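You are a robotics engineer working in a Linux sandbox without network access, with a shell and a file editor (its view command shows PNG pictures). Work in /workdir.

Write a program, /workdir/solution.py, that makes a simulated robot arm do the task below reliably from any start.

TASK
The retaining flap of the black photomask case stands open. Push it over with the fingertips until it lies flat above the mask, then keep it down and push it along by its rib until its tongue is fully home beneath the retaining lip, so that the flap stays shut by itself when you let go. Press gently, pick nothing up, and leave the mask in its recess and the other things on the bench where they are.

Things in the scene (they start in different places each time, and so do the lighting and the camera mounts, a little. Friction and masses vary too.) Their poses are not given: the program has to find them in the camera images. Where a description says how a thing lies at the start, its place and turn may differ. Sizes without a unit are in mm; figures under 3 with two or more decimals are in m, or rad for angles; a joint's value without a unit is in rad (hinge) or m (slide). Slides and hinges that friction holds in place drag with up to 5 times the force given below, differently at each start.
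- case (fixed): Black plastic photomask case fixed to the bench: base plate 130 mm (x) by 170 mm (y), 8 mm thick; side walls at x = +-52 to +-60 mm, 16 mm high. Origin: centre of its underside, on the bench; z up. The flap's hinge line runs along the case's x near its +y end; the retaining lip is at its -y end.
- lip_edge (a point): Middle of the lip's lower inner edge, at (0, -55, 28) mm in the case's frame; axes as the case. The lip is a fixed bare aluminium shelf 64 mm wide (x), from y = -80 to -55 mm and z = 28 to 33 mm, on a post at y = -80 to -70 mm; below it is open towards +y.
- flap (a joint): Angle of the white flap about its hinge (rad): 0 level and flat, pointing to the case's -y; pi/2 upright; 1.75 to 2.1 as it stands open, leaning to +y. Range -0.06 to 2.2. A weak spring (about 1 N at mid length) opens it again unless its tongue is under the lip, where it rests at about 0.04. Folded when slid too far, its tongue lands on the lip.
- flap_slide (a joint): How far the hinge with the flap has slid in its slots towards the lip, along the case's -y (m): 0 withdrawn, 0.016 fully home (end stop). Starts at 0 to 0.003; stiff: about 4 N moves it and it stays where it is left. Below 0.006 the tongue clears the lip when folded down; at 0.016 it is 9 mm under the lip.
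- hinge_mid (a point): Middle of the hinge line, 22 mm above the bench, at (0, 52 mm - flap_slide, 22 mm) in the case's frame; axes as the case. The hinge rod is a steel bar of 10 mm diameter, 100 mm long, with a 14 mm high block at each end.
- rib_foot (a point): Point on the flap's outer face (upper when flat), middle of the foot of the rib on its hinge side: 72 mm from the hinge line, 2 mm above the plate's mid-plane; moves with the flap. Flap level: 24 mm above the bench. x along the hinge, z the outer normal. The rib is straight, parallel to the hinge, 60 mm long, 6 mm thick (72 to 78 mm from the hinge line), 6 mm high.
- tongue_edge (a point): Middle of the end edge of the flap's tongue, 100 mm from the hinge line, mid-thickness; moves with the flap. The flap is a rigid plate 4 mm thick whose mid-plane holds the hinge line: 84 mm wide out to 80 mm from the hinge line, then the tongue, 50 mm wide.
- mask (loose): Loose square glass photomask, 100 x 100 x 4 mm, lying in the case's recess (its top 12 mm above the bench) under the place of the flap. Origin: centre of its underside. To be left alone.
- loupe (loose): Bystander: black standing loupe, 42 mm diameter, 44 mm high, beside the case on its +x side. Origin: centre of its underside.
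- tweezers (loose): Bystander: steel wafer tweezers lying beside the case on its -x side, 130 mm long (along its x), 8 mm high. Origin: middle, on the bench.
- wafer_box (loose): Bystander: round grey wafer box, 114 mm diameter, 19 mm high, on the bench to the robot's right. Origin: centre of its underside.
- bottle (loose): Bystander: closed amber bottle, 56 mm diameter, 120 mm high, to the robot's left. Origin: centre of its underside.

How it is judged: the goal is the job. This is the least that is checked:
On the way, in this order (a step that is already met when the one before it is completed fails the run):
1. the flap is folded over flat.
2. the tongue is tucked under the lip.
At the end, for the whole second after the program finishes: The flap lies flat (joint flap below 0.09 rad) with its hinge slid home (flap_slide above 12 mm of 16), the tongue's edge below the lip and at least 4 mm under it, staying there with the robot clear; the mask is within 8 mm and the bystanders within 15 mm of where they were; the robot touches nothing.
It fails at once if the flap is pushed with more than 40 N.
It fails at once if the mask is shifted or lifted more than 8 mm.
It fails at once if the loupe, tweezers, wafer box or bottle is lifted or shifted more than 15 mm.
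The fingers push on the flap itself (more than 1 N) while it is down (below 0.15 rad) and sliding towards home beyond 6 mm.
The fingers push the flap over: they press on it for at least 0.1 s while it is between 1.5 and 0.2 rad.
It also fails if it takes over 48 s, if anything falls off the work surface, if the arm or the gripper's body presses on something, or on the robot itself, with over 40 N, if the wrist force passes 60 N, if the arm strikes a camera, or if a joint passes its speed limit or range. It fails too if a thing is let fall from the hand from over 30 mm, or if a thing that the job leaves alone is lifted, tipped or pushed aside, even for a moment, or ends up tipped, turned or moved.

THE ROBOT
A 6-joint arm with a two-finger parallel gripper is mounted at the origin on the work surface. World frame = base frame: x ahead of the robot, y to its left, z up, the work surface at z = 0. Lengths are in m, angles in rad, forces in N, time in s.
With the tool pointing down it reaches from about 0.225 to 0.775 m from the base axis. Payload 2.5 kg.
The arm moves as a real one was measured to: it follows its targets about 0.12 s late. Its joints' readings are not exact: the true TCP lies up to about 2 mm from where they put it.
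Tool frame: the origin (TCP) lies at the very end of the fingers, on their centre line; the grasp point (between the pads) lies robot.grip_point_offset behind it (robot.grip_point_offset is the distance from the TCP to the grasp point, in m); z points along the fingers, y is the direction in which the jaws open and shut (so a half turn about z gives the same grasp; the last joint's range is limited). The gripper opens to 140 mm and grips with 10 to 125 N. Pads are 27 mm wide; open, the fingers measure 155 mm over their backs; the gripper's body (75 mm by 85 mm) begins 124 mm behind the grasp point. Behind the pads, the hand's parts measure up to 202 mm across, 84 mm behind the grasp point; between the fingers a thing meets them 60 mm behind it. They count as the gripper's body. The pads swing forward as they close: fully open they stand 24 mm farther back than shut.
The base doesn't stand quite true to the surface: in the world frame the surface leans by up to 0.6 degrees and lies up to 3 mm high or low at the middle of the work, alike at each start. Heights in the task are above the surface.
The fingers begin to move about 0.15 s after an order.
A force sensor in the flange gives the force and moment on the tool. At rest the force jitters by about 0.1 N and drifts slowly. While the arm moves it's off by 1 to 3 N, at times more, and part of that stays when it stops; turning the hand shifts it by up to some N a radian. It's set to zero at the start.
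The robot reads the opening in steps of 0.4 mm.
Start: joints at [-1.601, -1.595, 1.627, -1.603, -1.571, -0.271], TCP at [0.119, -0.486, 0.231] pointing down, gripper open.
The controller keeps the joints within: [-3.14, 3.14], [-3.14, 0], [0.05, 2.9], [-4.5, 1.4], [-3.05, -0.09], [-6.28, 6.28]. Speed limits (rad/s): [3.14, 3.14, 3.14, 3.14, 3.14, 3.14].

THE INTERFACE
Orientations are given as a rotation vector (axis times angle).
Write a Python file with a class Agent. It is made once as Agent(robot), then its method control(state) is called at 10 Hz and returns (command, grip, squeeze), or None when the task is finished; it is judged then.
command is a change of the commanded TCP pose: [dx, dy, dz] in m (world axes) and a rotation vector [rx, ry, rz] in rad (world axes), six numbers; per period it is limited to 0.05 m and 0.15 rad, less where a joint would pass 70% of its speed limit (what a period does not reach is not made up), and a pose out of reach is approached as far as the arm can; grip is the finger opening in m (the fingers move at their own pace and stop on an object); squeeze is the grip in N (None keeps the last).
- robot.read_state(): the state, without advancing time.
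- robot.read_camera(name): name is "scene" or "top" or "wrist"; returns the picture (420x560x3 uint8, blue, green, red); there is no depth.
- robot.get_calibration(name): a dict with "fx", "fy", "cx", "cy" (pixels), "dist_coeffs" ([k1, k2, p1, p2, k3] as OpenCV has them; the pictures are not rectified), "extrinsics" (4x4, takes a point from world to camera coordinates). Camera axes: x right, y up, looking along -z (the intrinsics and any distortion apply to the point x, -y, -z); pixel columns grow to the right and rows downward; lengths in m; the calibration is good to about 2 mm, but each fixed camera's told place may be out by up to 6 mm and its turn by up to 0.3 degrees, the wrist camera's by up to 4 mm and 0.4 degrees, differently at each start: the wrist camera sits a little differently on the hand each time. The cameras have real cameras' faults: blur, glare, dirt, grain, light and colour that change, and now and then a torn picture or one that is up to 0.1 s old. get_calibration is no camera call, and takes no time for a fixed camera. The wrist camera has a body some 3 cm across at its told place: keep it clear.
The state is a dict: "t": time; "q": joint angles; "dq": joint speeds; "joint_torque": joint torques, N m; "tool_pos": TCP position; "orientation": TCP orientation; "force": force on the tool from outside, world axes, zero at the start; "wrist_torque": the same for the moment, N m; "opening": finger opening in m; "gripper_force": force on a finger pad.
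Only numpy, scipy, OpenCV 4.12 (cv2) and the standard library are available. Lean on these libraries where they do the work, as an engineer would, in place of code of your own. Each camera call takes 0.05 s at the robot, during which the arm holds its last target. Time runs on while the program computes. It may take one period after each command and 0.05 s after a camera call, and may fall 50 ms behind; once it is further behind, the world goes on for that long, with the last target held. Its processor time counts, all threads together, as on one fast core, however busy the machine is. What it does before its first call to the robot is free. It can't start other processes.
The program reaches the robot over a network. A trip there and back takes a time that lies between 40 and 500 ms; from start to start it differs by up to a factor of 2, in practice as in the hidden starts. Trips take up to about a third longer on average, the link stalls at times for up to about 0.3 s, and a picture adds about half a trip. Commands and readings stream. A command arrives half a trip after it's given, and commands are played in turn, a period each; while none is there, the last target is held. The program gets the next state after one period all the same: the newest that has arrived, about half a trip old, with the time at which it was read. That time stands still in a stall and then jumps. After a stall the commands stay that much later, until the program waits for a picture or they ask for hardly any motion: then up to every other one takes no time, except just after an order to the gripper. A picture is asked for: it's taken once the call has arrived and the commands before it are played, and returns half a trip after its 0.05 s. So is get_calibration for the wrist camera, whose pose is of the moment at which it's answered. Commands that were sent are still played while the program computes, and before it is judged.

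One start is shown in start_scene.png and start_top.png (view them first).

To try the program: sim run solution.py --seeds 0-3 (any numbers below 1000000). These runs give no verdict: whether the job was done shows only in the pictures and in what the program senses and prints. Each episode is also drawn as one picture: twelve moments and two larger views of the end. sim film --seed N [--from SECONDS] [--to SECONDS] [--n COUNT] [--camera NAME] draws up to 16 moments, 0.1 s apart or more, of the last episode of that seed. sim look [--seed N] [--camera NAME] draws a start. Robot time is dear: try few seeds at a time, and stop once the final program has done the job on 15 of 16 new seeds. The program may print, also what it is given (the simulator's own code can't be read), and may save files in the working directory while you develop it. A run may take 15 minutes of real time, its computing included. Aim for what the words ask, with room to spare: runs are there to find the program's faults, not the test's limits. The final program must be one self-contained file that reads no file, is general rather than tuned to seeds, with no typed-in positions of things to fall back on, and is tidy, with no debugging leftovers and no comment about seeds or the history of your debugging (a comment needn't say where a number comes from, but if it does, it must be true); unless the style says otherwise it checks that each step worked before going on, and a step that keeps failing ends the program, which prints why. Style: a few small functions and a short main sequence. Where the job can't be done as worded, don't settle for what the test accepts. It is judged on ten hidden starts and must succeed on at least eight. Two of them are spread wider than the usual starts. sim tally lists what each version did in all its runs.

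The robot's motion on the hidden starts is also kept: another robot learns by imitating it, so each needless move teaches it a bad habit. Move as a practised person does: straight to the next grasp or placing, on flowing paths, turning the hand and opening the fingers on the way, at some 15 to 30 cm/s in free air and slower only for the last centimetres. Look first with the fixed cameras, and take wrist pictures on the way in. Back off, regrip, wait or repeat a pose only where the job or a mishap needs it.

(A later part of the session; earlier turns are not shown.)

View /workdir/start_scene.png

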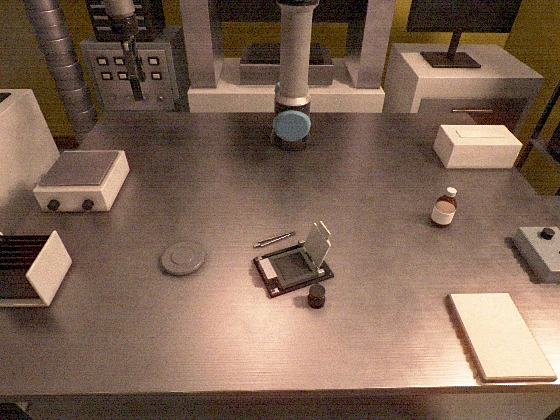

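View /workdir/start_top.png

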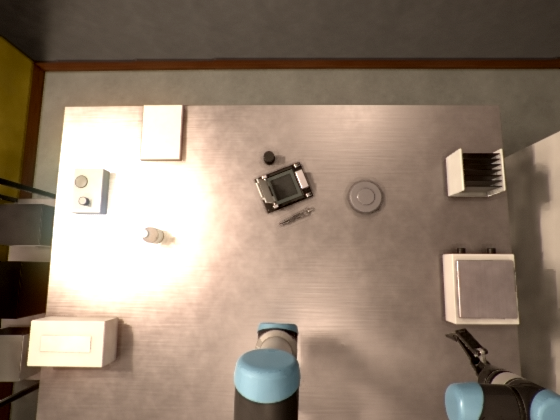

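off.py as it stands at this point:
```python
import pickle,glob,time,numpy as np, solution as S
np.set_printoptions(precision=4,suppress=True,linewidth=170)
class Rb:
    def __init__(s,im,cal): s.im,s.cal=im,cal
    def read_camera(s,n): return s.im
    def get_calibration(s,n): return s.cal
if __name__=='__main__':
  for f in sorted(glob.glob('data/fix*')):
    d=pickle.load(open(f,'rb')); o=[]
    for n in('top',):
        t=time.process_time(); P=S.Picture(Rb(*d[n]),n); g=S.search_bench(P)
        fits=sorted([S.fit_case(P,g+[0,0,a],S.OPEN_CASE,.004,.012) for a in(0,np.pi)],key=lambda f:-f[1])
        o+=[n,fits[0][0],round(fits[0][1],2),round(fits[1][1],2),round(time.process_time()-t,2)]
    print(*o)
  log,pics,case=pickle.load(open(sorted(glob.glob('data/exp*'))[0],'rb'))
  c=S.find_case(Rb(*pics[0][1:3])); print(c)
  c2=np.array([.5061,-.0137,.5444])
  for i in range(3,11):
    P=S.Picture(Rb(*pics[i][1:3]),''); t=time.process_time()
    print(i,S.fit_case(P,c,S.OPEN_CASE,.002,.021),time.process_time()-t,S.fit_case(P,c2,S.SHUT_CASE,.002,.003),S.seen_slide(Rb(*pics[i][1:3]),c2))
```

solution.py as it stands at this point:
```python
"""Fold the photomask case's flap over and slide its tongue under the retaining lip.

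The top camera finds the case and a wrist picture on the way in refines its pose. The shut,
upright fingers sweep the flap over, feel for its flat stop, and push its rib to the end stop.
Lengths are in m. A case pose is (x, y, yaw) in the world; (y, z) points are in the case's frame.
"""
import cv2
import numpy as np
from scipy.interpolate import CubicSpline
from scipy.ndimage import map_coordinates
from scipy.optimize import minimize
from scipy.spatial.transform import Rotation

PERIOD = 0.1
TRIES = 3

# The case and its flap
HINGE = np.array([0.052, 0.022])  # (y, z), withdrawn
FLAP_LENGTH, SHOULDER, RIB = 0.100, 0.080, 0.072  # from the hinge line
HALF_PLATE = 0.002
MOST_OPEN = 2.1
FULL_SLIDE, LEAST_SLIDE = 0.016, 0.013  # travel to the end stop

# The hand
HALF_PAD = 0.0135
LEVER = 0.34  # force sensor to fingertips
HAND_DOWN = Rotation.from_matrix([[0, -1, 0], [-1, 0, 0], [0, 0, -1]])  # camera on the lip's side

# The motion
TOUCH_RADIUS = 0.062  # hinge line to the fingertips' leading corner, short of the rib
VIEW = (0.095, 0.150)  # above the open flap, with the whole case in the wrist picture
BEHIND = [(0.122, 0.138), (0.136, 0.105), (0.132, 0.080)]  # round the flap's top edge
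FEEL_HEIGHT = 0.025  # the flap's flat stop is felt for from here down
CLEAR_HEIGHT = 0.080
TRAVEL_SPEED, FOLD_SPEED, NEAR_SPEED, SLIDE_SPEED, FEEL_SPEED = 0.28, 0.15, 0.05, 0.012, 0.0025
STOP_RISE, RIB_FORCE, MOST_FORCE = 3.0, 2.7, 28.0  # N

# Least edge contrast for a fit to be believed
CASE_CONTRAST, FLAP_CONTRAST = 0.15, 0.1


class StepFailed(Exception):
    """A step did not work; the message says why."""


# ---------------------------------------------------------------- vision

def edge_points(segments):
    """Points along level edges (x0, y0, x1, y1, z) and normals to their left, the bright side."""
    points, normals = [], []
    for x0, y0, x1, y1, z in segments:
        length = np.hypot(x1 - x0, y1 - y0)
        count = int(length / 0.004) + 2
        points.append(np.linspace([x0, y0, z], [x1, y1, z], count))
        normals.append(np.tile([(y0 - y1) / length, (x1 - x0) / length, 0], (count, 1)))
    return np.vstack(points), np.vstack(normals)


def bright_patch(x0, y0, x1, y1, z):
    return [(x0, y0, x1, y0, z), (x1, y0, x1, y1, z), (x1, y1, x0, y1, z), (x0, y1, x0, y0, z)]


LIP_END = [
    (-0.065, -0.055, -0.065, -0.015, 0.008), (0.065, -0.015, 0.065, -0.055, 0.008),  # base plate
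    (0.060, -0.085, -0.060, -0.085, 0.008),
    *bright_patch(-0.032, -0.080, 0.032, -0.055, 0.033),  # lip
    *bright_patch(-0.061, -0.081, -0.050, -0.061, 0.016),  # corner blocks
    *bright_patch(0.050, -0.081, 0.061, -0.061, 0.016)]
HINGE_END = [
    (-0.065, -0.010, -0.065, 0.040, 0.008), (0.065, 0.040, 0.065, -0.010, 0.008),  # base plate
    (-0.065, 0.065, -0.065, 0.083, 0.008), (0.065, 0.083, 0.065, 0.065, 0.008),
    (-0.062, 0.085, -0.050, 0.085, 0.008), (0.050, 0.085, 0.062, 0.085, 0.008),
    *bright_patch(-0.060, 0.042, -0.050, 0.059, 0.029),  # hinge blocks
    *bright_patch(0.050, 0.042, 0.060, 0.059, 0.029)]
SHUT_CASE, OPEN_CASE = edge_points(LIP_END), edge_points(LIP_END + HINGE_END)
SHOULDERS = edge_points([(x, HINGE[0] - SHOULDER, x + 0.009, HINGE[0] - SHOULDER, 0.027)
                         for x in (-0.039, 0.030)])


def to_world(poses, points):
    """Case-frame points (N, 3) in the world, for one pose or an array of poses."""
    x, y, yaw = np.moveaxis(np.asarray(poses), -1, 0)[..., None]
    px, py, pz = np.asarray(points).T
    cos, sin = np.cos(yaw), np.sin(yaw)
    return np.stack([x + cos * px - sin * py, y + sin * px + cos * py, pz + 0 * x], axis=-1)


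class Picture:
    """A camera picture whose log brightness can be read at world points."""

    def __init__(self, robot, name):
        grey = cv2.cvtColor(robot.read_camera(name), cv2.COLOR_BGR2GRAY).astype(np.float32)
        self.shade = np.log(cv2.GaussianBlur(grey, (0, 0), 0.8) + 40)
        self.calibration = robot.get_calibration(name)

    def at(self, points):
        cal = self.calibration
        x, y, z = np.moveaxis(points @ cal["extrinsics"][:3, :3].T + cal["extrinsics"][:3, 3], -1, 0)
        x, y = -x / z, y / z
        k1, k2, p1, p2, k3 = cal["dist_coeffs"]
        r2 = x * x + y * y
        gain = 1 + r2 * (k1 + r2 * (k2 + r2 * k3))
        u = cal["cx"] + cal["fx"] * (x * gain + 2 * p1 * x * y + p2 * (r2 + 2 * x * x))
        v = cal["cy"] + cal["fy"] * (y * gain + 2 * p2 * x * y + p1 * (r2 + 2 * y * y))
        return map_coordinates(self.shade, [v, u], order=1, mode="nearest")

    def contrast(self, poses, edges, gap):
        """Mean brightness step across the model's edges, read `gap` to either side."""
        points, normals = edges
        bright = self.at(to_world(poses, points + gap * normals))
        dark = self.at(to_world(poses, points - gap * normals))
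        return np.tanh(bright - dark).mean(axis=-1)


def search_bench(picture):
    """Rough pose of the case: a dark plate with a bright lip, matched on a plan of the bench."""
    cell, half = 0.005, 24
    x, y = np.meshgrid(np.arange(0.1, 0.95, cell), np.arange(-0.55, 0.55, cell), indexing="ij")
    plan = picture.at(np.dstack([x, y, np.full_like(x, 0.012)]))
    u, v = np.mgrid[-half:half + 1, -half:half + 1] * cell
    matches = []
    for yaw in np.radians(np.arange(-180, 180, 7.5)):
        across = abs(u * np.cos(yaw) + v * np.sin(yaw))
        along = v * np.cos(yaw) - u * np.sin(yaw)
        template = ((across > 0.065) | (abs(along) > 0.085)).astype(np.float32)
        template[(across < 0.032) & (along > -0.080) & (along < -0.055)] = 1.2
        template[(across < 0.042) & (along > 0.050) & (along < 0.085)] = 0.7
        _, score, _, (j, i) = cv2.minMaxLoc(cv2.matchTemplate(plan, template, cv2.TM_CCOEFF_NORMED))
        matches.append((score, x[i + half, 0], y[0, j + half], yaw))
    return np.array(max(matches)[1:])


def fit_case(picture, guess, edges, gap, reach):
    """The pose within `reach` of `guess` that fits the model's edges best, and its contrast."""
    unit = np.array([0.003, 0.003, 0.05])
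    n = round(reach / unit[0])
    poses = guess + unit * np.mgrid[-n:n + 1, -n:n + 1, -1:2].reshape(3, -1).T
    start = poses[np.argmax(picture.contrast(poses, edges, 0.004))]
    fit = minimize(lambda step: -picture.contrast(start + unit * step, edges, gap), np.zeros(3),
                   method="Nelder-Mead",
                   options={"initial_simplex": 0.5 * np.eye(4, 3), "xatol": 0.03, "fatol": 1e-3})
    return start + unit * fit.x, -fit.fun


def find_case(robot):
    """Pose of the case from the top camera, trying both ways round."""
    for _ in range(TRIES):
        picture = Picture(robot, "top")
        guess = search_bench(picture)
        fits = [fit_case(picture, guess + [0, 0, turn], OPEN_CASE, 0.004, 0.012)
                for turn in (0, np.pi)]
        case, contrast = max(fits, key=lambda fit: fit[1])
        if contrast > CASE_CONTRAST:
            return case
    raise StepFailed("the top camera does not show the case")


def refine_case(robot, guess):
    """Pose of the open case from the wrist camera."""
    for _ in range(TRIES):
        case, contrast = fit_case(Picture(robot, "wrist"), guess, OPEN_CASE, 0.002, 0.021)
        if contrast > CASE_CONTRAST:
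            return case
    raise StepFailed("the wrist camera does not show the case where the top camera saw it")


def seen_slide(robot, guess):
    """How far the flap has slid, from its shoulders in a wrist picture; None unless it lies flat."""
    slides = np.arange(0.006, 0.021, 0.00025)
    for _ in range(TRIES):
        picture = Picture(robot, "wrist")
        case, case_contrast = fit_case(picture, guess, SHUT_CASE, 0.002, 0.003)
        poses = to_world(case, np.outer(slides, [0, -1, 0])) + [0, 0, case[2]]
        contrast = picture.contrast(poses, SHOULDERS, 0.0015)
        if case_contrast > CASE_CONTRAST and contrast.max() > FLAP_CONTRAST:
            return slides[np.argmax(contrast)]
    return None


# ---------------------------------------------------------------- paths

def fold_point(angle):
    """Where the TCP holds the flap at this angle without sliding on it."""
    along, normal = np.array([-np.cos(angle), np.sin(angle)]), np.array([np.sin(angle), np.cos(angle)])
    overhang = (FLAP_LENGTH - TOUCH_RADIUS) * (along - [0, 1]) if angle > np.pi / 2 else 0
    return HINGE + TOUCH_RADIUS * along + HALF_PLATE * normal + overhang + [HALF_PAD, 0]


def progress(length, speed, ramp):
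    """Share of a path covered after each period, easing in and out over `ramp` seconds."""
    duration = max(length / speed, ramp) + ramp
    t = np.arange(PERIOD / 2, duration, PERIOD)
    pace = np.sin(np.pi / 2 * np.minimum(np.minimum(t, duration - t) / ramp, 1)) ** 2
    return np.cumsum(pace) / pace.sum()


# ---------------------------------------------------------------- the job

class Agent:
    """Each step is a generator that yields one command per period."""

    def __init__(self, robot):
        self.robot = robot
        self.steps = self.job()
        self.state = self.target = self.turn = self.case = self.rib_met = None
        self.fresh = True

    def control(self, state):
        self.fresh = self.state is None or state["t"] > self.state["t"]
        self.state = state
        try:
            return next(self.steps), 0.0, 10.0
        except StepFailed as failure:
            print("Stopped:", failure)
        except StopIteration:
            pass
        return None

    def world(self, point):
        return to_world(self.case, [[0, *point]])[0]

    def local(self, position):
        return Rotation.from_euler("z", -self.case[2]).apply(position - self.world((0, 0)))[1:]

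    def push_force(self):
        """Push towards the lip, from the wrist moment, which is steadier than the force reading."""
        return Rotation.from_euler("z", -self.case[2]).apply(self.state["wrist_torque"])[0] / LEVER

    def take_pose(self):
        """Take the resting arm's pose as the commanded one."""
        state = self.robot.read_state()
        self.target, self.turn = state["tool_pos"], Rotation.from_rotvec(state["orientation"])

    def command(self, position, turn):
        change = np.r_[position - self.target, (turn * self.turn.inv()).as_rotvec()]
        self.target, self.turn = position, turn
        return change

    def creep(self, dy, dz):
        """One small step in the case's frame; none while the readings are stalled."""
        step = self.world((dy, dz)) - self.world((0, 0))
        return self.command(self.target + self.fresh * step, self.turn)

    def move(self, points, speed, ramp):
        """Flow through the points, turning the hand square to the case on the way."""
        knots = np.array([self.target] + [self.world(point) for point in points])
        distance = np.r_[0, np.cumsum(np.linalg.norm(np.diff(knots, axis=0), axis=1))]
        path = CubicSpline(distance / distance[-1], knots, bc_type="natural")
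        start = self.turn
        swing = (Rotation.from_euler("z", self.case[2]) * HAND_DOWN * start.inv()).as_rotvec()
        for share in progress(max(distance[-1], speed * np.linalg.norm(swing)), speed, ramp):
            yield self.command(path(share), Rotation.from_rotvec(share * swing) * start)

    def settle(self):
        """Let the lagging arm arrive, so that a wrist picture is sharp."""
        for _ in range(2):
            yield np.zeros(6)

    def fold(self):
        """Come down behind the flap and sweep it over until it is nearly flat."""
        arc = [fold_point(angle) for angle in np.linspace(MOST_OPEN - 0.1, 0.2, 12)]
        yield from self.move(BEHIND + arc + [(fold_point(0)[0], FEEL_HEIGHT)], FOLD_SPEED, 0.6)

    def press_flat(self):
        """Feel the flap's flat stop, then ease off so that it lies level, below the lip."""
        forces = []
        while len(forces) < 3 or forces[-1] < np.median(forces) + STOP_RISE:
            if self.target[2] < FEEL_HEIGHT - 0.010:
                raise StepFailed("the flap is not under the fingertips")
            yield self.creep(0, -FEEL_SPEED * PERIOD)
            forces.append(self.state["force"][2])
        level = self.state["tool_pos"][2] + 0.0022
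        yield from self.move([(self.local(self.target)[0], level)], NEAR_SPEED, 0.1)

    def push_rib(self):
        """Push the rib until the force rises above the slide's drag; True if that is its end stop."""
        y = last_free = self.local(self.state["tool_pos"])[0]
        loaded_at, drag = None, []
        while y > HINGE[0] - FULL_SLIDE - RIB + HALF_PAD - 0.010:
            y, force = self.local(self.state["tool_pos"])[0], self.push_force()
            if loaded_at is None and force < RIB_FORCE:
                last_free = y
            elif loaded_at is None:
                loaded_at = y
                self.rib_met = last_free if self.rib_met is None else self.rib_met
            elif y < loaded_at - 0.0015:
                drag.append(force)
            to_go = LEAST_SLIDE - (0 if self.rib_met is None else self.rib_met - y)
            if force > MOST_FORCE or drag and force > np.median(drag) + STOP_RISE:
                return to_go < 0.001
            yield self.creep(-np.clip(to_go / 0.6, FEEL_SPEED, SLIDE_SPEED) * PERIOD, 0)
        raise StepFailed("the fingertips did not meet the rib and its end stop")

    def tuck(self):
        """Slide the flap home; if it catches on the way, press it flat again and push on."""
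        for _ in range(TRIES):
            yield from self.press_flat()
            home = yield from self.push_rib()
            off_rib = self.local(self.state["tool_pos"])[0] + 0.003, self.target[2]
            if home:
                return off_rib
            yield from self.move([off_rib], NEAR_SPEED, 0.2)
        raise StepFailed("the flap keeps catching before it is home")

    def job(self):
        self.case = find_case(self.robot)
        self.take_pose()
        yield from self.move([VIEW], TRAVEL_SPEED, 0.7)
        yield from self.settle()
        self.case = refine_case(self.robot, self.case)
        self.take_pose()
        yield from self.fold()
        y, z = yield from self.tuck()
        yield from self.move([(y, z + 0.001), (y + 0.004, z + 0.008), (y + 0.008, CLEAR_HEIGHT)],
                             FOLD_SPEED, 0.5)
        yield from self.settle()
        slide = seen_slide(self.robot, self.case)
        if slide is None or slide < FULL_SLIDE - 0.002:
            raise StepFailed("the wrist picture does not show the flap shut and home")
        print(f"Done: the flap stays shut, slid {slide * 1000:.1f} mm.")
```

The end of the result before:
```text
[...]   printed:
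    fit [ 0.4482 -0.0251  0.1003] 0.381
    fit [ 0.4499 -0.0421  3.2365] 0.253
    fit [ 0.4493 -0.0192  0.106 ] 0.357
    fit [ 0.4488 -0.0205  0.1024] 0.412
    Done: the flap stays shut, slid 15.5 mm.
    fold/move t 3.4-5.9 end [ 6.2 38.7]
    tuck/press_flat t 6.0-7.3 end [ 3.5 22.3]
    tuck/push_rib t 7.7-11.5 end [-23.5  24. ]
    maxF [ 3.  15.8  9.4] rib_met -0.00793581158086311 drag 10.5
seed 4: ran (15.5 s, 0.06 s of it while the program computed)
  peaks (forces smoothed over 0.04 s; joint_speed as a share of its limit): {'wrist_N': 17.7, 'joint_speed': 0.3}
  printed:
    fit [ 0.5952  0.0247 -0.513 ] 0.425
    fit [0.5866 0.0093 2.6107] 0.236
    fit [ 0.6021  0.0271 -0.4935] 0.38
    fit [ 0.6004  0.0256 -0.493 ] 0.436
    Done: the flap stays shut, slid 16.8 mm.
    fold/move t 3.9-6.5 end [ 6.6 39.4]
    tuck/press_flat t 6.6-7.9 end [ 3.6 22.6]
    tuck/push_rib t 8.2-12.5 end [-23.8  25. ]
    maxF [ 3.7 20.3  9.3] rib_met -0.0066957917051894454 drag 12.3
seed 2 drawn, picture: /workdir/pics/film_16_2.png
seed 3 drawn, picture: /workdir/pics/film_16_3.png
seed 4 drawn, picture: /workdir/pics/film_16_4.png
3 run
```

```bash
cd /workdir; cat > ana2.py <<'E'
import pickle,glob,sys,numpy as np,cv2
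from scipy.spatial.transform import Rotation as R
np.set_printoptions(precision=1,suppress=True,linewidth=150)
log,pics,case=pickle.load(open(sorted(glob.glob('data/run*'))[int(sys.argv[1])],'rb'))
C=R.from_euler('z',case[2]).inv(); o=np.array([case[0],case[1],0])
for i,(ph,st,p) in enumerate(log):
    if i>=int(sys.argv[2]): print(ph,round(st['t'],2),C.apply(p-o)[1:]*1e3,C.apply(st['tool_pos']-o)*1e3,C.apply(st['force']),round(C.apply(st['wrist_torque'])[0]/.34,1))
E
python3 ana2.py -1 25; python3 - <<'E'
import pickle,glob,cv2,numpy as np
o=[np.vstack([p[1] for p in pickle.load(open(f,'rb'))[1][1:]]) for f in sorted(glob.glob('/workdir/data/run*'))]
cv2.imwrite('/workdir/z.png',np.hstack(o))
E
```

View /workdir/z.png

View /workdir/pics/film_16_4.png

```text
move 2.71 [-69.9 166.8] [ -60.1 -157.8  176.3] [-0.6  1.  -0.4] 0.1
move 2.81 [-42.8 164. ] [ -53.8 -130.7  173.4] [-0.9  1.1  0.4] 0.2
move 2.91 [-15.7 161.1] [ -47.5 -103.6  170.6] [-1.1  1.9  1.1] 0.2
move 3.01 [ 11.4 158.2] [-41.1 -76.4 167.7] [-1.4  1.6 -0.2] 0.1
move 3.1 [ 36.9 155.6] [-35.4 -51.5 165.1] [-1.6  1.   0. ] 0.2
move 3.21 [ 58.3 153.3] [-28.5 -22.2 162.1] [0.2 2.6 0.6] 0.2
move 3.31 [ 74.2 151.6] [-22.3   4.8 159.2] [0.3 1.5 1.3] 0.3
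move 3.41 [ 84.  150.6] [-16.4  30.2 156.5] [0.1 2.2 0.4] 0.3
move 3.48 [ 88.6 150.1] [-12.6  47.2 154.6] [-0.7  3.4 -0.5] 0.5
move 3.61 [ 89.6 150. ] [ -7.7  69.3 152.1] [-1.   3.9  0.2] 0.6
settle 3.7 [ 89.6 150. ] [ -5.3  79.9 150.9] [-1.2  2.1  0.1] 0.5
settle 3.81 [ 89.6 150. ] [ -3.8  86.7 150.2] [-1.1  1.8  0.1] 0.4
fold/move 3.91 [ 89.9 150. ] [ -3.3  89.  150. ] [-1.1  2.1 -0.7] 0.3
fold/move 4.41 [ 92.2 149.5] [ -3.1  89.6 150. ] [-1.   1.7  0.1] 0.2
fold/move 4.5 [ 98.  148.3] [ -3.1  89.7 150. ] [-1.   1.8 -0.2] 0.2
fold/move 4.59 [107.5 145.7] [ -3.   90.1 149.9] [-1.2  1.8 -0. ] 0.1
fold/move 4.71 [118.7 140.5] [ -2.7  92.6 149.5] [-0.8  1.4  0.1] 0.0
fold/move 4.81 [128.2 130.5] [ -2.1  98.  148.2] [-0.5  0.6  0.7] -0.0
fold/move 4.89 [133.8 116.3] [ -1.3 105.1 146.3] [-1.   2.1  0.6] 0.1
fold/move 5.0 [136.5 100. ] [ -0.4 115.5 141.6] [-1.1  2.3  0.6] 0.2
fold/move 5.11 [134.9  84.6] [  0.2 125.1 132.9] [-1.5  2.1  0. ] 0.3
fold/move 5.21 [124.4  75.2] [  0.3 131.7 120.2] [-0.4  2.5  0.4] 0.4
fold/move 5.31 [108.6  74.2] [  0.1 135.2 105. ] [-1.1  2.6  0.3] 0.4
fold/move 5.41 [94.6 79.6] [ -0.  134.2  89.8] [-1.1  3.2 -0.8] 0.7
fold/move 5.51 [80. 83.] [ -0.2 126.3  79. ] [-1.   3.  -1.1] 0.6
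fold/move 5.58 [65. 84.] [ -0.2 116.5  75.6] [-0.7  3.2 -0.8] 0.3
fold/move 5.7 [50.2 82.1] [ -0.  100.1  78. ] [-0.4  2.9  1.4] 0.9
fold/move 5.81 [36.2 76.7] [ 0.2 84.6 81.8] [-0.7  3.2  1.9] 1.0
fold/move 5.91 [24.  68.1] [ 0.3 69.8 83.5] [-1.8  2.6  1.1] 0.9
fold/move 6.01 [14.2 56.8] [ 0.3 55.  82.3] [-0.7  2.1  0.7] 0.8
fold/move 6.1 [ 7.9 45. ] [ 0.3 42.1 78.5] [-1.4  2.7  1.2] 0.6
fold/move 6.21 [ 4.9 35. ] [ 0.4 28.3 70.4] [-1.   2.8  2.3] 0.3
fold/move 6.31 [ 3.9 28.5] [ 0.3 17.8 60.2] [-1.2  0.4  1.8] -0.3
fold/move 6.41 [ 3.6 25.6] [ 0.2 10.5 48.8] [0.1 2.  1. ] 0.0
fold/move 6.5 [ 3.5 25. ] [ 0.2  6.6 39.4] [-0.5  2.6  0.6] 1.0
tuck/press_flat 6.6 [ 3.5 24.7] [ 0.1  4.7 31.7] [-0.3  2.9  0.9] 1.0
tuck/press_flat 6.7 [ 3.5 24.5] [ 0.1  3.9 27.4] [0.2 2.4 0.4] 1.0
tuck/press_flat 6.81 [ 3.5 24.2] [ 0.   3.7 25.5] [-0.7  2.9  1. ] 1.0
tuck/press_flat 6.91 [ 3.5 24. ] [ 0.1  3.7 25. ] [-0.5  3.   1.2] 1.1
tuck/press_flat 7.01 [ 3.5 23.7] [ 0.1  3.7 24.7] [-0.5  2.6  1.8] 0.9
tuck/press_flat 7.11 [ 3.5 23.5] [ 0.1  3.7 24.5] [-0.8  2.1  2. ] 0.8
tuck/press_flat 7.2 [ 3.5 23.2] [ 0.1  3.6 24.3] [-0.5  2.3  2.1] 0.7
tuck/press_flat 7.31 [ 3.5 23. ] [ 0.1  3.6 24. ] [-0.3  2.5  2.2] 0.7
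tuck/press_flat 7.41 [ 3.5 22.7] [ 0.1  3.6 23.7] [-0.6  2.4  1.9] 0.6
tuck/press_flat 7.51 [ 3.5 22.5] [ 0.1  3.6 23.5] [-0.8  2.6  1.6] 0.6
tuck/press_flat 7.6 [ 3.5 22.2] [ 0.1  3.6 23.3] [-0.8  2.4  1.8] 0.6
tuck/press_flat 7.7 [ 3.5 22. ] [ 0.1  3.6 23. ] [-0.8  2.3  1.6] 0.5
tuck/press_flat 7.81 [ 3.5 21.7] [ 0.1  3.6 22.7] [-0.9  2.2  2.4] 0.4
tuck/press_flat 7.9 [ 3.5 21.5] [ 0.1  3.6 22.6] [-1.7  2.2  4.5] 0.1
tuck/press_flat/move 8.0 [ 3.5 23.1] [ 0.2  3.6 22.5] [-2.8  1.7  6.8] -0.2
tuck/press_flat/move 8.11 [ 3.5 24.7] [ 0.2  3.6 22.4] [-3.7  1.1  9.3] -0.7
tuck/push_rib 8.21 [ 2.3 24.7] [ 0.2  3.6 22.4] [-3.5  1.4  8.6] -0.6
tuck/push_rib 8.31 [ 1.1 24.7] [ 0.1  3.6 23. ] [-0.8  2.8  0.7] 0.6
tuck/push_rib 8.4 [-0.1 24.7] [ 0.1  3.5 24.1] [-1.3  3.3  0.7] 1.0
tuck/push_rib 8.51 [-1.3 24.7] [ 0.1  2.8 24.7] [-1.1  3.2  0.4] 1.0
tuck/push_rib 8.61 [-2.5 24.7] [ 0.1  1.6 24.8] [-0.7  2.6  0.4] 0.9
tuck/push_rib 8.69 [-3.7 24.7] [ 0.1  0.6 24.8] [-0.3  2.8  0.6] 0.9
tuck/push_rib 8.81 [-4.9 24.7] [ 0.  -0.8 24.8] [-0.8  2.2  0.7] 0.9
tuck/push_rib 8.88 [-6.1 24.7] [ 0.1 -1.7 24.8] [-0.7  2.6  1. ] 0.9
tuck/push_rib 9.0 [-7.3 24.7] [ 0.  -3.1 24.8] [-0.6  2.6  0.5] 0.9
tuck/push_rib 9.11 [-8.5 24.7] [ 0.  -4.4 24.8] [-0.7  2.6  1.2] 0.9
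tuck/push_rib 9.18 [-9.7 24.7] [ 0.  -5.3 24.8] [-1.5  2.8  1.2] 0.9
tuck/push_rib 9.3 [-10.9  24.7] [ 0.  -6.7 24.8] [-1.   2.5  0.9] 0.9
tuck/push_rib 9.41 [-12.1  24.7] [ 0.  -7.8 24.8] [-1.1  6.6  0.5] 4.7
tuck/push_rib 9.51 [-13.3  24.7] [-0.  -8.1 24.9] [-0.4 12.9  0.2] 11.3
tuck/push_rib 9.6 [-14.5  24.7] [-0.  -8.7 25. ] [-0.  14.  -0.2] 12.4
tuck/push_rib 9.71 [-15.7  24.7] [-0.  -9.9 25. ] [ 0.3 14.  -0.1] 12.4
tuck/push_rib 9.8 [-16.9  24.7] [ -0.  -11.1  25. ] [ 0.5 13.9 -0.2] 12.4
tuck/push_rib 9.89 [-18.1  24.7] [ -0.  -12.1  25. ] [-0.1 13.7 -0.1] 12.4
tuck/push_rib 10.01 [-19.1  24.7] [ -0.1 -13.5  25. ] [-0.2 14.2 -0.1] 12.4
tuck/push_rib 10.09 [-20.   24.7] [ -0.1 -14.5  25. ] [-0.5 14.1 -0.3] 12.4
tuck/push_rib 10.21 [-20.6  24.7] [ -0.1 -15.9  25. ] [-0.4 14.7  0.1] 12.4
tuck/push_rib 10.28 [-21.1  24.7] [ -0.1 -16.7  25. ] [-0.6 13.9  0.1] 12.3
tuck/push_rib 10.39 [-21.4  24.7] [ -0.1 -17.8  25. ] [-0.6 13.8 -0.2] 12.3
tuck/push_rib 10.51 [-21.7  24.7] [ -0.1 -18.6  25. ] [-1.  13.7  0.2] 12.3
tuck/push_rib 10.6 [-21.9  24.7] [ -0.1 -19.1  25. ] [-0.7 14.   0.1] 12.3
tuck/push_rib 10.71 [-22.2  24.7] [ -0.1 -19.5  25. ] [-0.7 14.1 -0. ] 12.3
tuck/push_rib 10.81 [-22.4  24.7] [ -0.1 -19.8  25. ] [-0.8 13.7 -0.2] 12.2
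tuck/push_rib 10.91 [-22.7  24.7] [ -0.1 -20.1  25. ] [-1.  14.1  0.1] 12.3
tuck/push_rib 11.01 [-22.9  24.7] [ -0.1 -20.3  25. ] [-1.1 14.3  0. ] 12.3
tuck/push_rib 11.11 [-23.2  24.7] [ -0.1 -20.6  25. ] [-0.8 14.1 -0.1] 12.3
tuck/push_rib 11.21 [-23.4  24.7] [ -0.1 -20.8  25. ] [-0.9 14.2  0.1] 12.3
tuck/push_rib 11.29 [-23.7  24.7] [ -0.1 -21.   25. ] [-1.1 14.3  0.2] 12.3
tuck/push_rib 11.38 [-23.9  24.7] [ -0.1 -21.3  25. ] [-1.4 14.4  0.3] 12.3
tuck/push_rib 11.51 [-24.2  24.7] [ -0.1 -21.6  25. ] [-0.9 14.4  0.1] 12.3
tuck/push_rib 11.6 [-24.4  24.7] [ -0.1 -21.8  25. ] [-1.  14.2 -0. ] 12.3
tuck/push_rib 11.7 [-24.7  24.7] [ -0.1 -22.1  25. ] [-1.  14.5 -0.3] 12.3
tuck/push_rib 11.8 [-24.9  24.7] [ -0.1 -22.3  25. ] [-0.7 14.5  0.1] 12.3
tuck/push_rib 11.91 [-25.2  24.7] [ -0.1 -22.6  25. ] [-0.7 14.3  0.1] 12.3
tuck/push_rib 12.01 [-25.4  24.7] [ -0.1 -22.8  25. ] [-0.5 14.4 -0. ] 12.3
tuck/push_rib 12.11 [-25.7  24.7] [ -0.1 -23.1  25. ] [-0.5 14.3 -0.1] 12.3
tuck/push_rib 12.2 [-25.9  24.7] [ -0.1 -23.3  25. ] [-0.5 14.7 -0.2] 12.3
tuck/push_rib 12.3 [-26.2  24.7] [ -0.1 -23.6  25. ] [-0.5 14.4 -0.2] 12.3
tuck/push_rib 12.41 [-26.4  24.7] [ -0.1 -23.8  25. ] [-0.5 15.7  0.2] 13.3
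tuck/push_rib 12.51 [-26.7  24.7] [ -0.1 -23.8  25. ] [-0.1 17.  -0.3] 14.6
move 12.6 [-26.4  24.7] [ -0.1 -23.9  25. ] [-0.3 18.1 -0.7] 15.7
move 12.71 [-23.7  24.9] [ -0.1 -23.9  25. ] [-0.3 19.4 -0.7] 17.1
move 12.81 [-18.9  27.8] [ -0.1 -24.   25.1] [-0.  20.3 -0.6] 18.1
move 12.88 [-15.5  37.7] [ -0.2 -23.9  25.1] [-0.1 19.7 -0.7] 17.4
move 12.99 [-13.3  50. ] [ -0.2 -23.4  25.1] [-0.6  9.   0.1] 6.9
move 13.11 [-12.6  61.8] [ -0.2 -20.9  26.9] [-0.9  1.8 -1. ] -0.1
move 13.2 [-12.6  71.3] [ -0.2 -17.6  32.9] [-1.   2.7 -0.7] 0.3
move 13.31 [-12.8  77.3] [ -0.  -14.6  44.4] [-1.6  2.4  0.4] 0.3
move 13.41 [-12.9  79.7] [  0.1 -13.1  56.1] [-1.6  2.2 -0.3] 0.2
move 13.51 [-12.9  80. ] [  0.1 -12.6  66.4] [-1.2  1.5  0.2] 0.2
settle 13.6 [-12.9  80. ] [  0.2 -12.6  73.5] [-1.2  1.9  0.5] 0.2
settle 13.71 [-12.9  80. ] [  0.1 -12.8  78.1] [-1.3  2.1  0.1] 0.2
 13.81 [-12.9  80. ] [  0.1 -12.8  79.6] [-0.7  1.7 -0.4] 0.2
```

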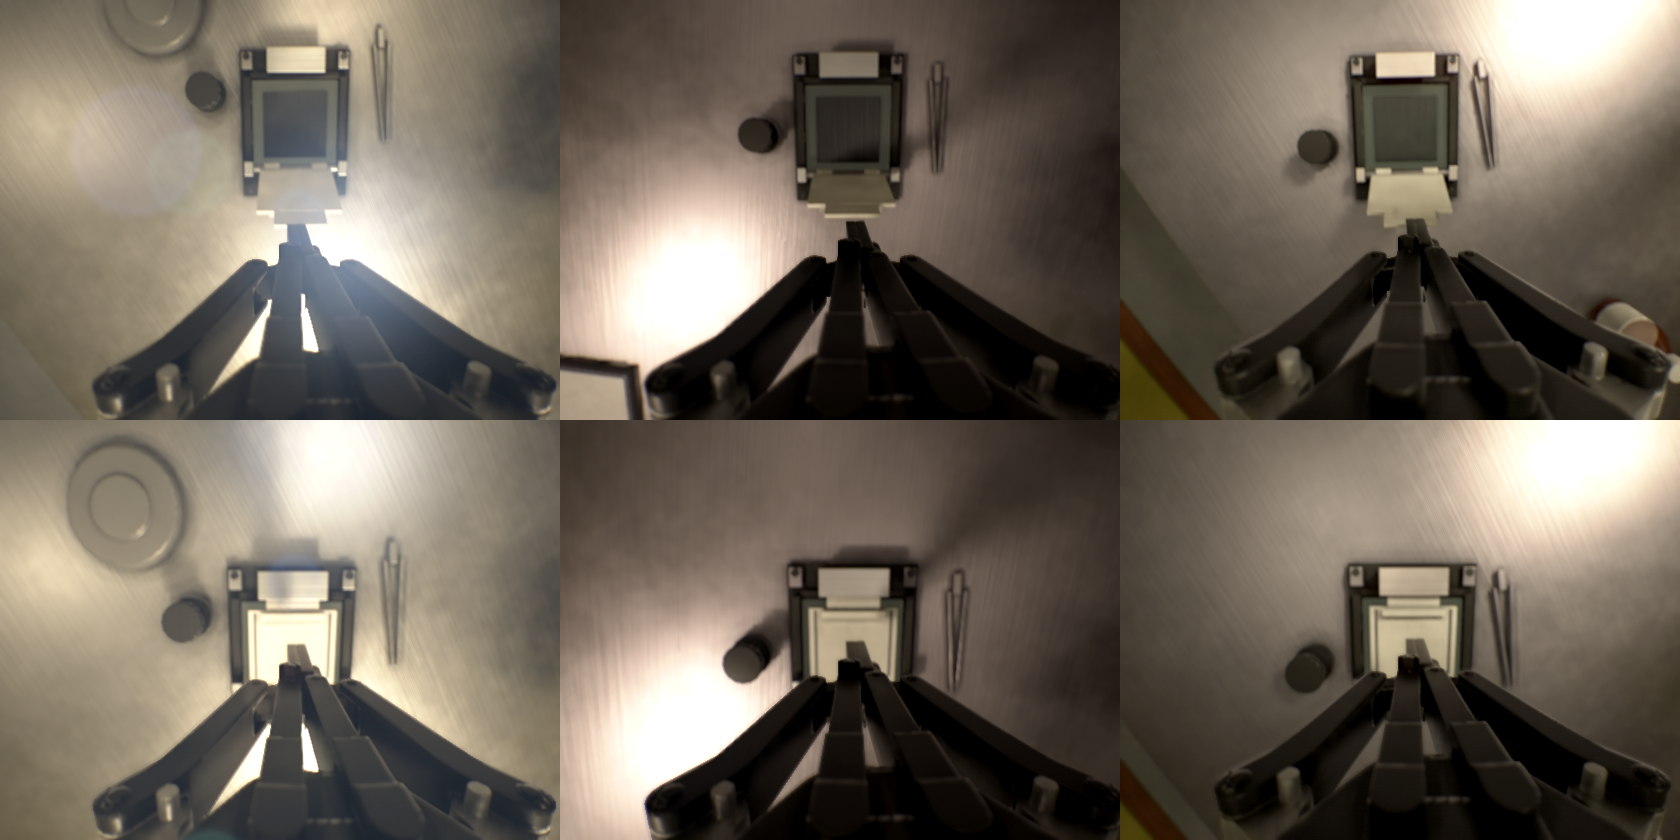

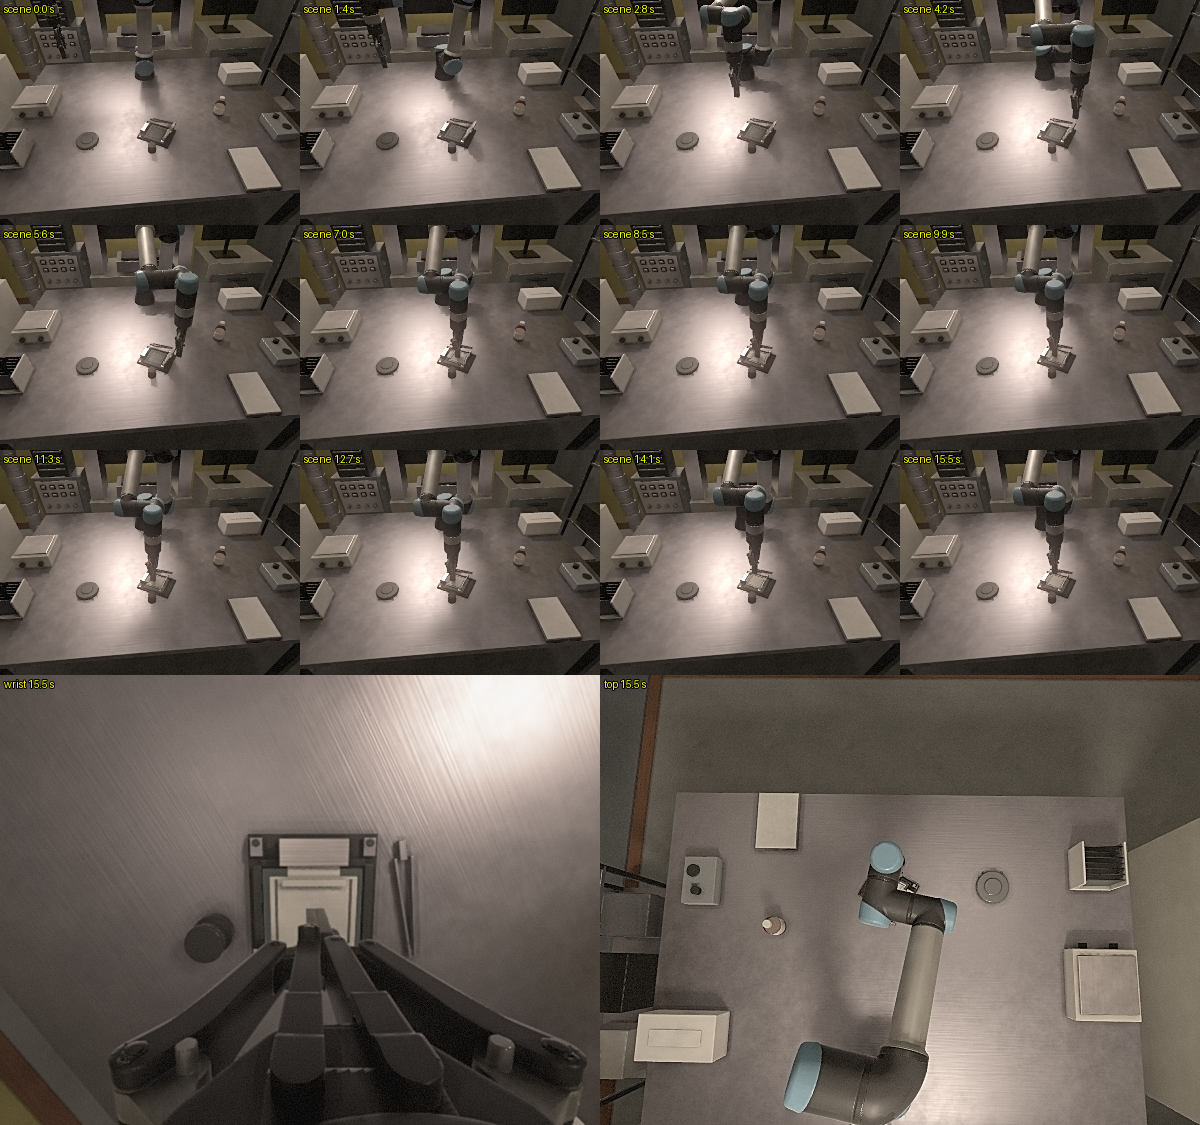

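```bash
cd /workdir; python3 - <<'E'
s=open('solution.py').read()
a=s.index('SHOULDERS =');b=s.index('def to_world')
s=s[:a]+'''# The flap lying flat and withdrawn
FLAP_SHOULDERS = edge_points([(x, -0.028, x + 0.009, -0.028, 0.027) for x in (-0.039, 0.030)])
FLAP_SIDES = edge_points([(0.042, -0.024, 0.042, 0.0, 0.026), (-0.042, 0.0, -0.042, -0.024, 0.026)])


'''+s[b:]
s=s.replace("FLAP_LENGTH, SHOULDER, RIB = 0.100, 0.080, 0.072","FLAP_LENGTH, RIB = 0.100, 0.072")
s=s.replace("np.arange(0.006, 0.021, 0.00025)","np.arange(0, FULL_SLIDE + 0.002, 0.00025)")
s=s.replace('''        contrast = picture.contrast(poses, SHOULDERS, 0.0015)
        if case_contrast > CASE_CONTRAST and contrast.max() > FLAP_CONTRAST:
            return slides[np.argmax(contrast)]
''','''        shoulders = picture.contrast(poses, FLAP_SHOULDERS, 0.0015)
        sides = picture.contrast(case, FLAP_SIDES, 0.0015)
        if case_contrast > CASE_CONTRAST and min(shoulders.max(), sides) > FLAP_CONTRAST:
            return slides[np.argmax(shoulders)]
''')
s=s.replace('''        return Rotation.from_euler("z", -self.case[2]).apply(self.state["wrist_torque"])[0] / LEVER''','''        moment = self.state["wrist_torque"] - self.free_moment
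        return Rotation.from_euler("z", -self.case[2]).apply(moment)[0] / LEVER''')
s=s.replace('''    def take_pose(self):
        """Take the resting arm's pose as the commanded one."""
''','''    def take_rest(self):
        """Take the resting arm's pose as the commanded one, and its wrist moment as zero."""
''').replace("self.take_pose()","self.take_rest()")
s=s.replace('''Rotation.from_rotvec(state["orientation"])
''','''Rotation.from_rotvec(state["orientation"])
        self.free_moment = state["wrist_torque"]
''').replace("self.turn = self.case =","self.turn = self.free_moment = self.case =")
s=s.replace("STOP_RISE, RIB_FORCE, MOST_FORCE = 3.0, 2.7, 28.0  # N","FLAT_RISE, HOME_RISE = 4.0, 3.0  # N, the rise in force that marks each stop\nRIB_FORCE, MOST_FORCE = 2.4, 28.0  # N")
s=s.replace("np.median(forces) + STOP_RISE","min(np.median(forces) + FLAT_RISE, MOST_FORCE)").replace("np.median(drag) + STOP_RISE","np.median(drag) + HOME_RISE")
s=s.replace("0.05, 0.012, 0.0025","0.05, 0.010, 0.0025")
open('solution.py','w').write(s)
E
cat > off2.py <<'E'
from off import *
log,pics,case=pickle.load(open(sorted(glob.glob('data/exp*'))[0],'rb'))
def show(tag,im,cal,c):
    P=S.Picture(Rb(im,cal),''); k,cc=S.fit_case(P,c,S.SHUT_CASE,.002,.003)
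    sl=np.arange(0,.018,.00025); sh=P.contrast(S.to_world(k,np.outer(sl,[0,-1,0]))+[0,0,k[2]],S.FLAP_SHOULDERS,.0015)
    print(tag,'case %.2f shoulder %.2f sides %.2f'%(cc,sh.max(),P.contrast(k,S.FLAP_SIDES,.0015)),S.seen_slide(Rb(im,cal),c))
for i in range(3,11): show(i,*pics[i][1:3],np.array([.5061,-.0137,.5444]))
for f in sorted(glob.glob('data/run*')):
    log,pics,c=pickle.load(open(f,'rb')); show('open',*pics[-2][1:],c); show('end',*pics[-1][1:],c)
E
python3 off2.py
(cat solution.py; cat <<'E'
class Agent(Agent):
    def job(s):
        s.case=np.array([.72,.12,-.75]); s.take_rest()
        yield from s.move([VIEW],TRAVEL_SPEED,.7); yield from s.settle()
        Picture(s.robot,'wrist'); print('view',s.local(s.robot.read_state()['tool_pos']),s.robot.read_state()['q']); s.take_rest()
        for c in s.fold():
            print(np.round(s.local(s.target)*1e3),np.round(s.local(s.state['tool_pos'])*1e3),np.round(s.state['q'][2],2)); yield c
        for _ in range(4): yield from s.settle()
        print(s.target,s.state['tool_pos'])
E
) > reach.py; sim run reach.py --seeds 3
```

```text
3 case 0.38 shoulder 0.02 sides -0.01 None
4 case 0.32 shoulder 0.30 sides -0.01 None
5 case 0.06 shoulder 0.01 sides -0.01 None
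6 case 0.35 shoulder 0.49 sides 0.05 None
7 case 0.36 shoulder 0.55 sides 0.41 0.00375
8 case 0.36 shoulder 0.52 sides 0.39 0.00375
9 case 0.40 shoulder 0.34 sides 0.25 0.01675
10 case 0.39 shoulder 0.33 sides 0.34 0.01575
open case 0.30 shoulder 0.07 sides -0.01 None
end case 0.29 shoulder 0.40 sides 0.33 0.01625
open case 0.34 shoulder 0.15 sides -0.01 None
end case 0.41 shoulder 0.31 sides 0.38 0.0155
open case 0.35 shoulder 0.14 sides 0.01 None
end case 0.44 shoulder 0.43 sides 0.45 0.01675
seed 3: ran (9.07 s)
  peaks (forces smoothed over 0.04 s; joint_speed as a share of its limit): {'wrist_N': 1.38, 'joint_speed': 0.3}
  printed:
    view [0.09498598 0.14999861] [ 0.070188 -0.767904  0.676836 -1.479708 -1.570788  2.390964]
    [ 95. 150.] [ 95. 150.] 0.68
    [ 97. 149.] [ 95. 150.] 0.68
    [103. 148.] [ 95. 150.] 0.68
    [112. 144.] [ 95. 150.] 0.68
    [122. 138.] [ 97. 150.] 0.67
    [131. 126.] [101. 148.] 0.65
    [135. 111.] [110. 145.] 0.6
    [137.  94.] [118. 140.] 0.57
    [132.  81.] [127. 130.] 0.54
    [119.  74.] [133. 116.] 0.55
    [104.  76.] [136. 101.] 0.58
    [90. 81.] [133.  86.] 0.64
    [75. 84.] [123.  77.] 0.71
    [60. 84.] [108.  76.] 0.8
    [45. 81.] [94. 80.] 0.86
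    [32. 74.] [81. 83.] 0.91
    [20. 64.] [65. 83.] 0.98
    [12. 53.] [50. 81.] 1.04
    [ 6. 41.] [36. 76.] 1.1
    [ 4. 32.] [24. 67.] 1.16
    [ 4. 27.] [16. 57.] 1.2
    [ 4. 25.] [ 9. 46.] 1.24
    [ 3. 25.] [ 6. 37.] 1.26
    [0.72238574 0.12256091 0.025     ] [0.72237305 0.12257181 0.02498206]
seed 3 drawn, picture: /workdir/pics/film_17_3.png
1 run
```

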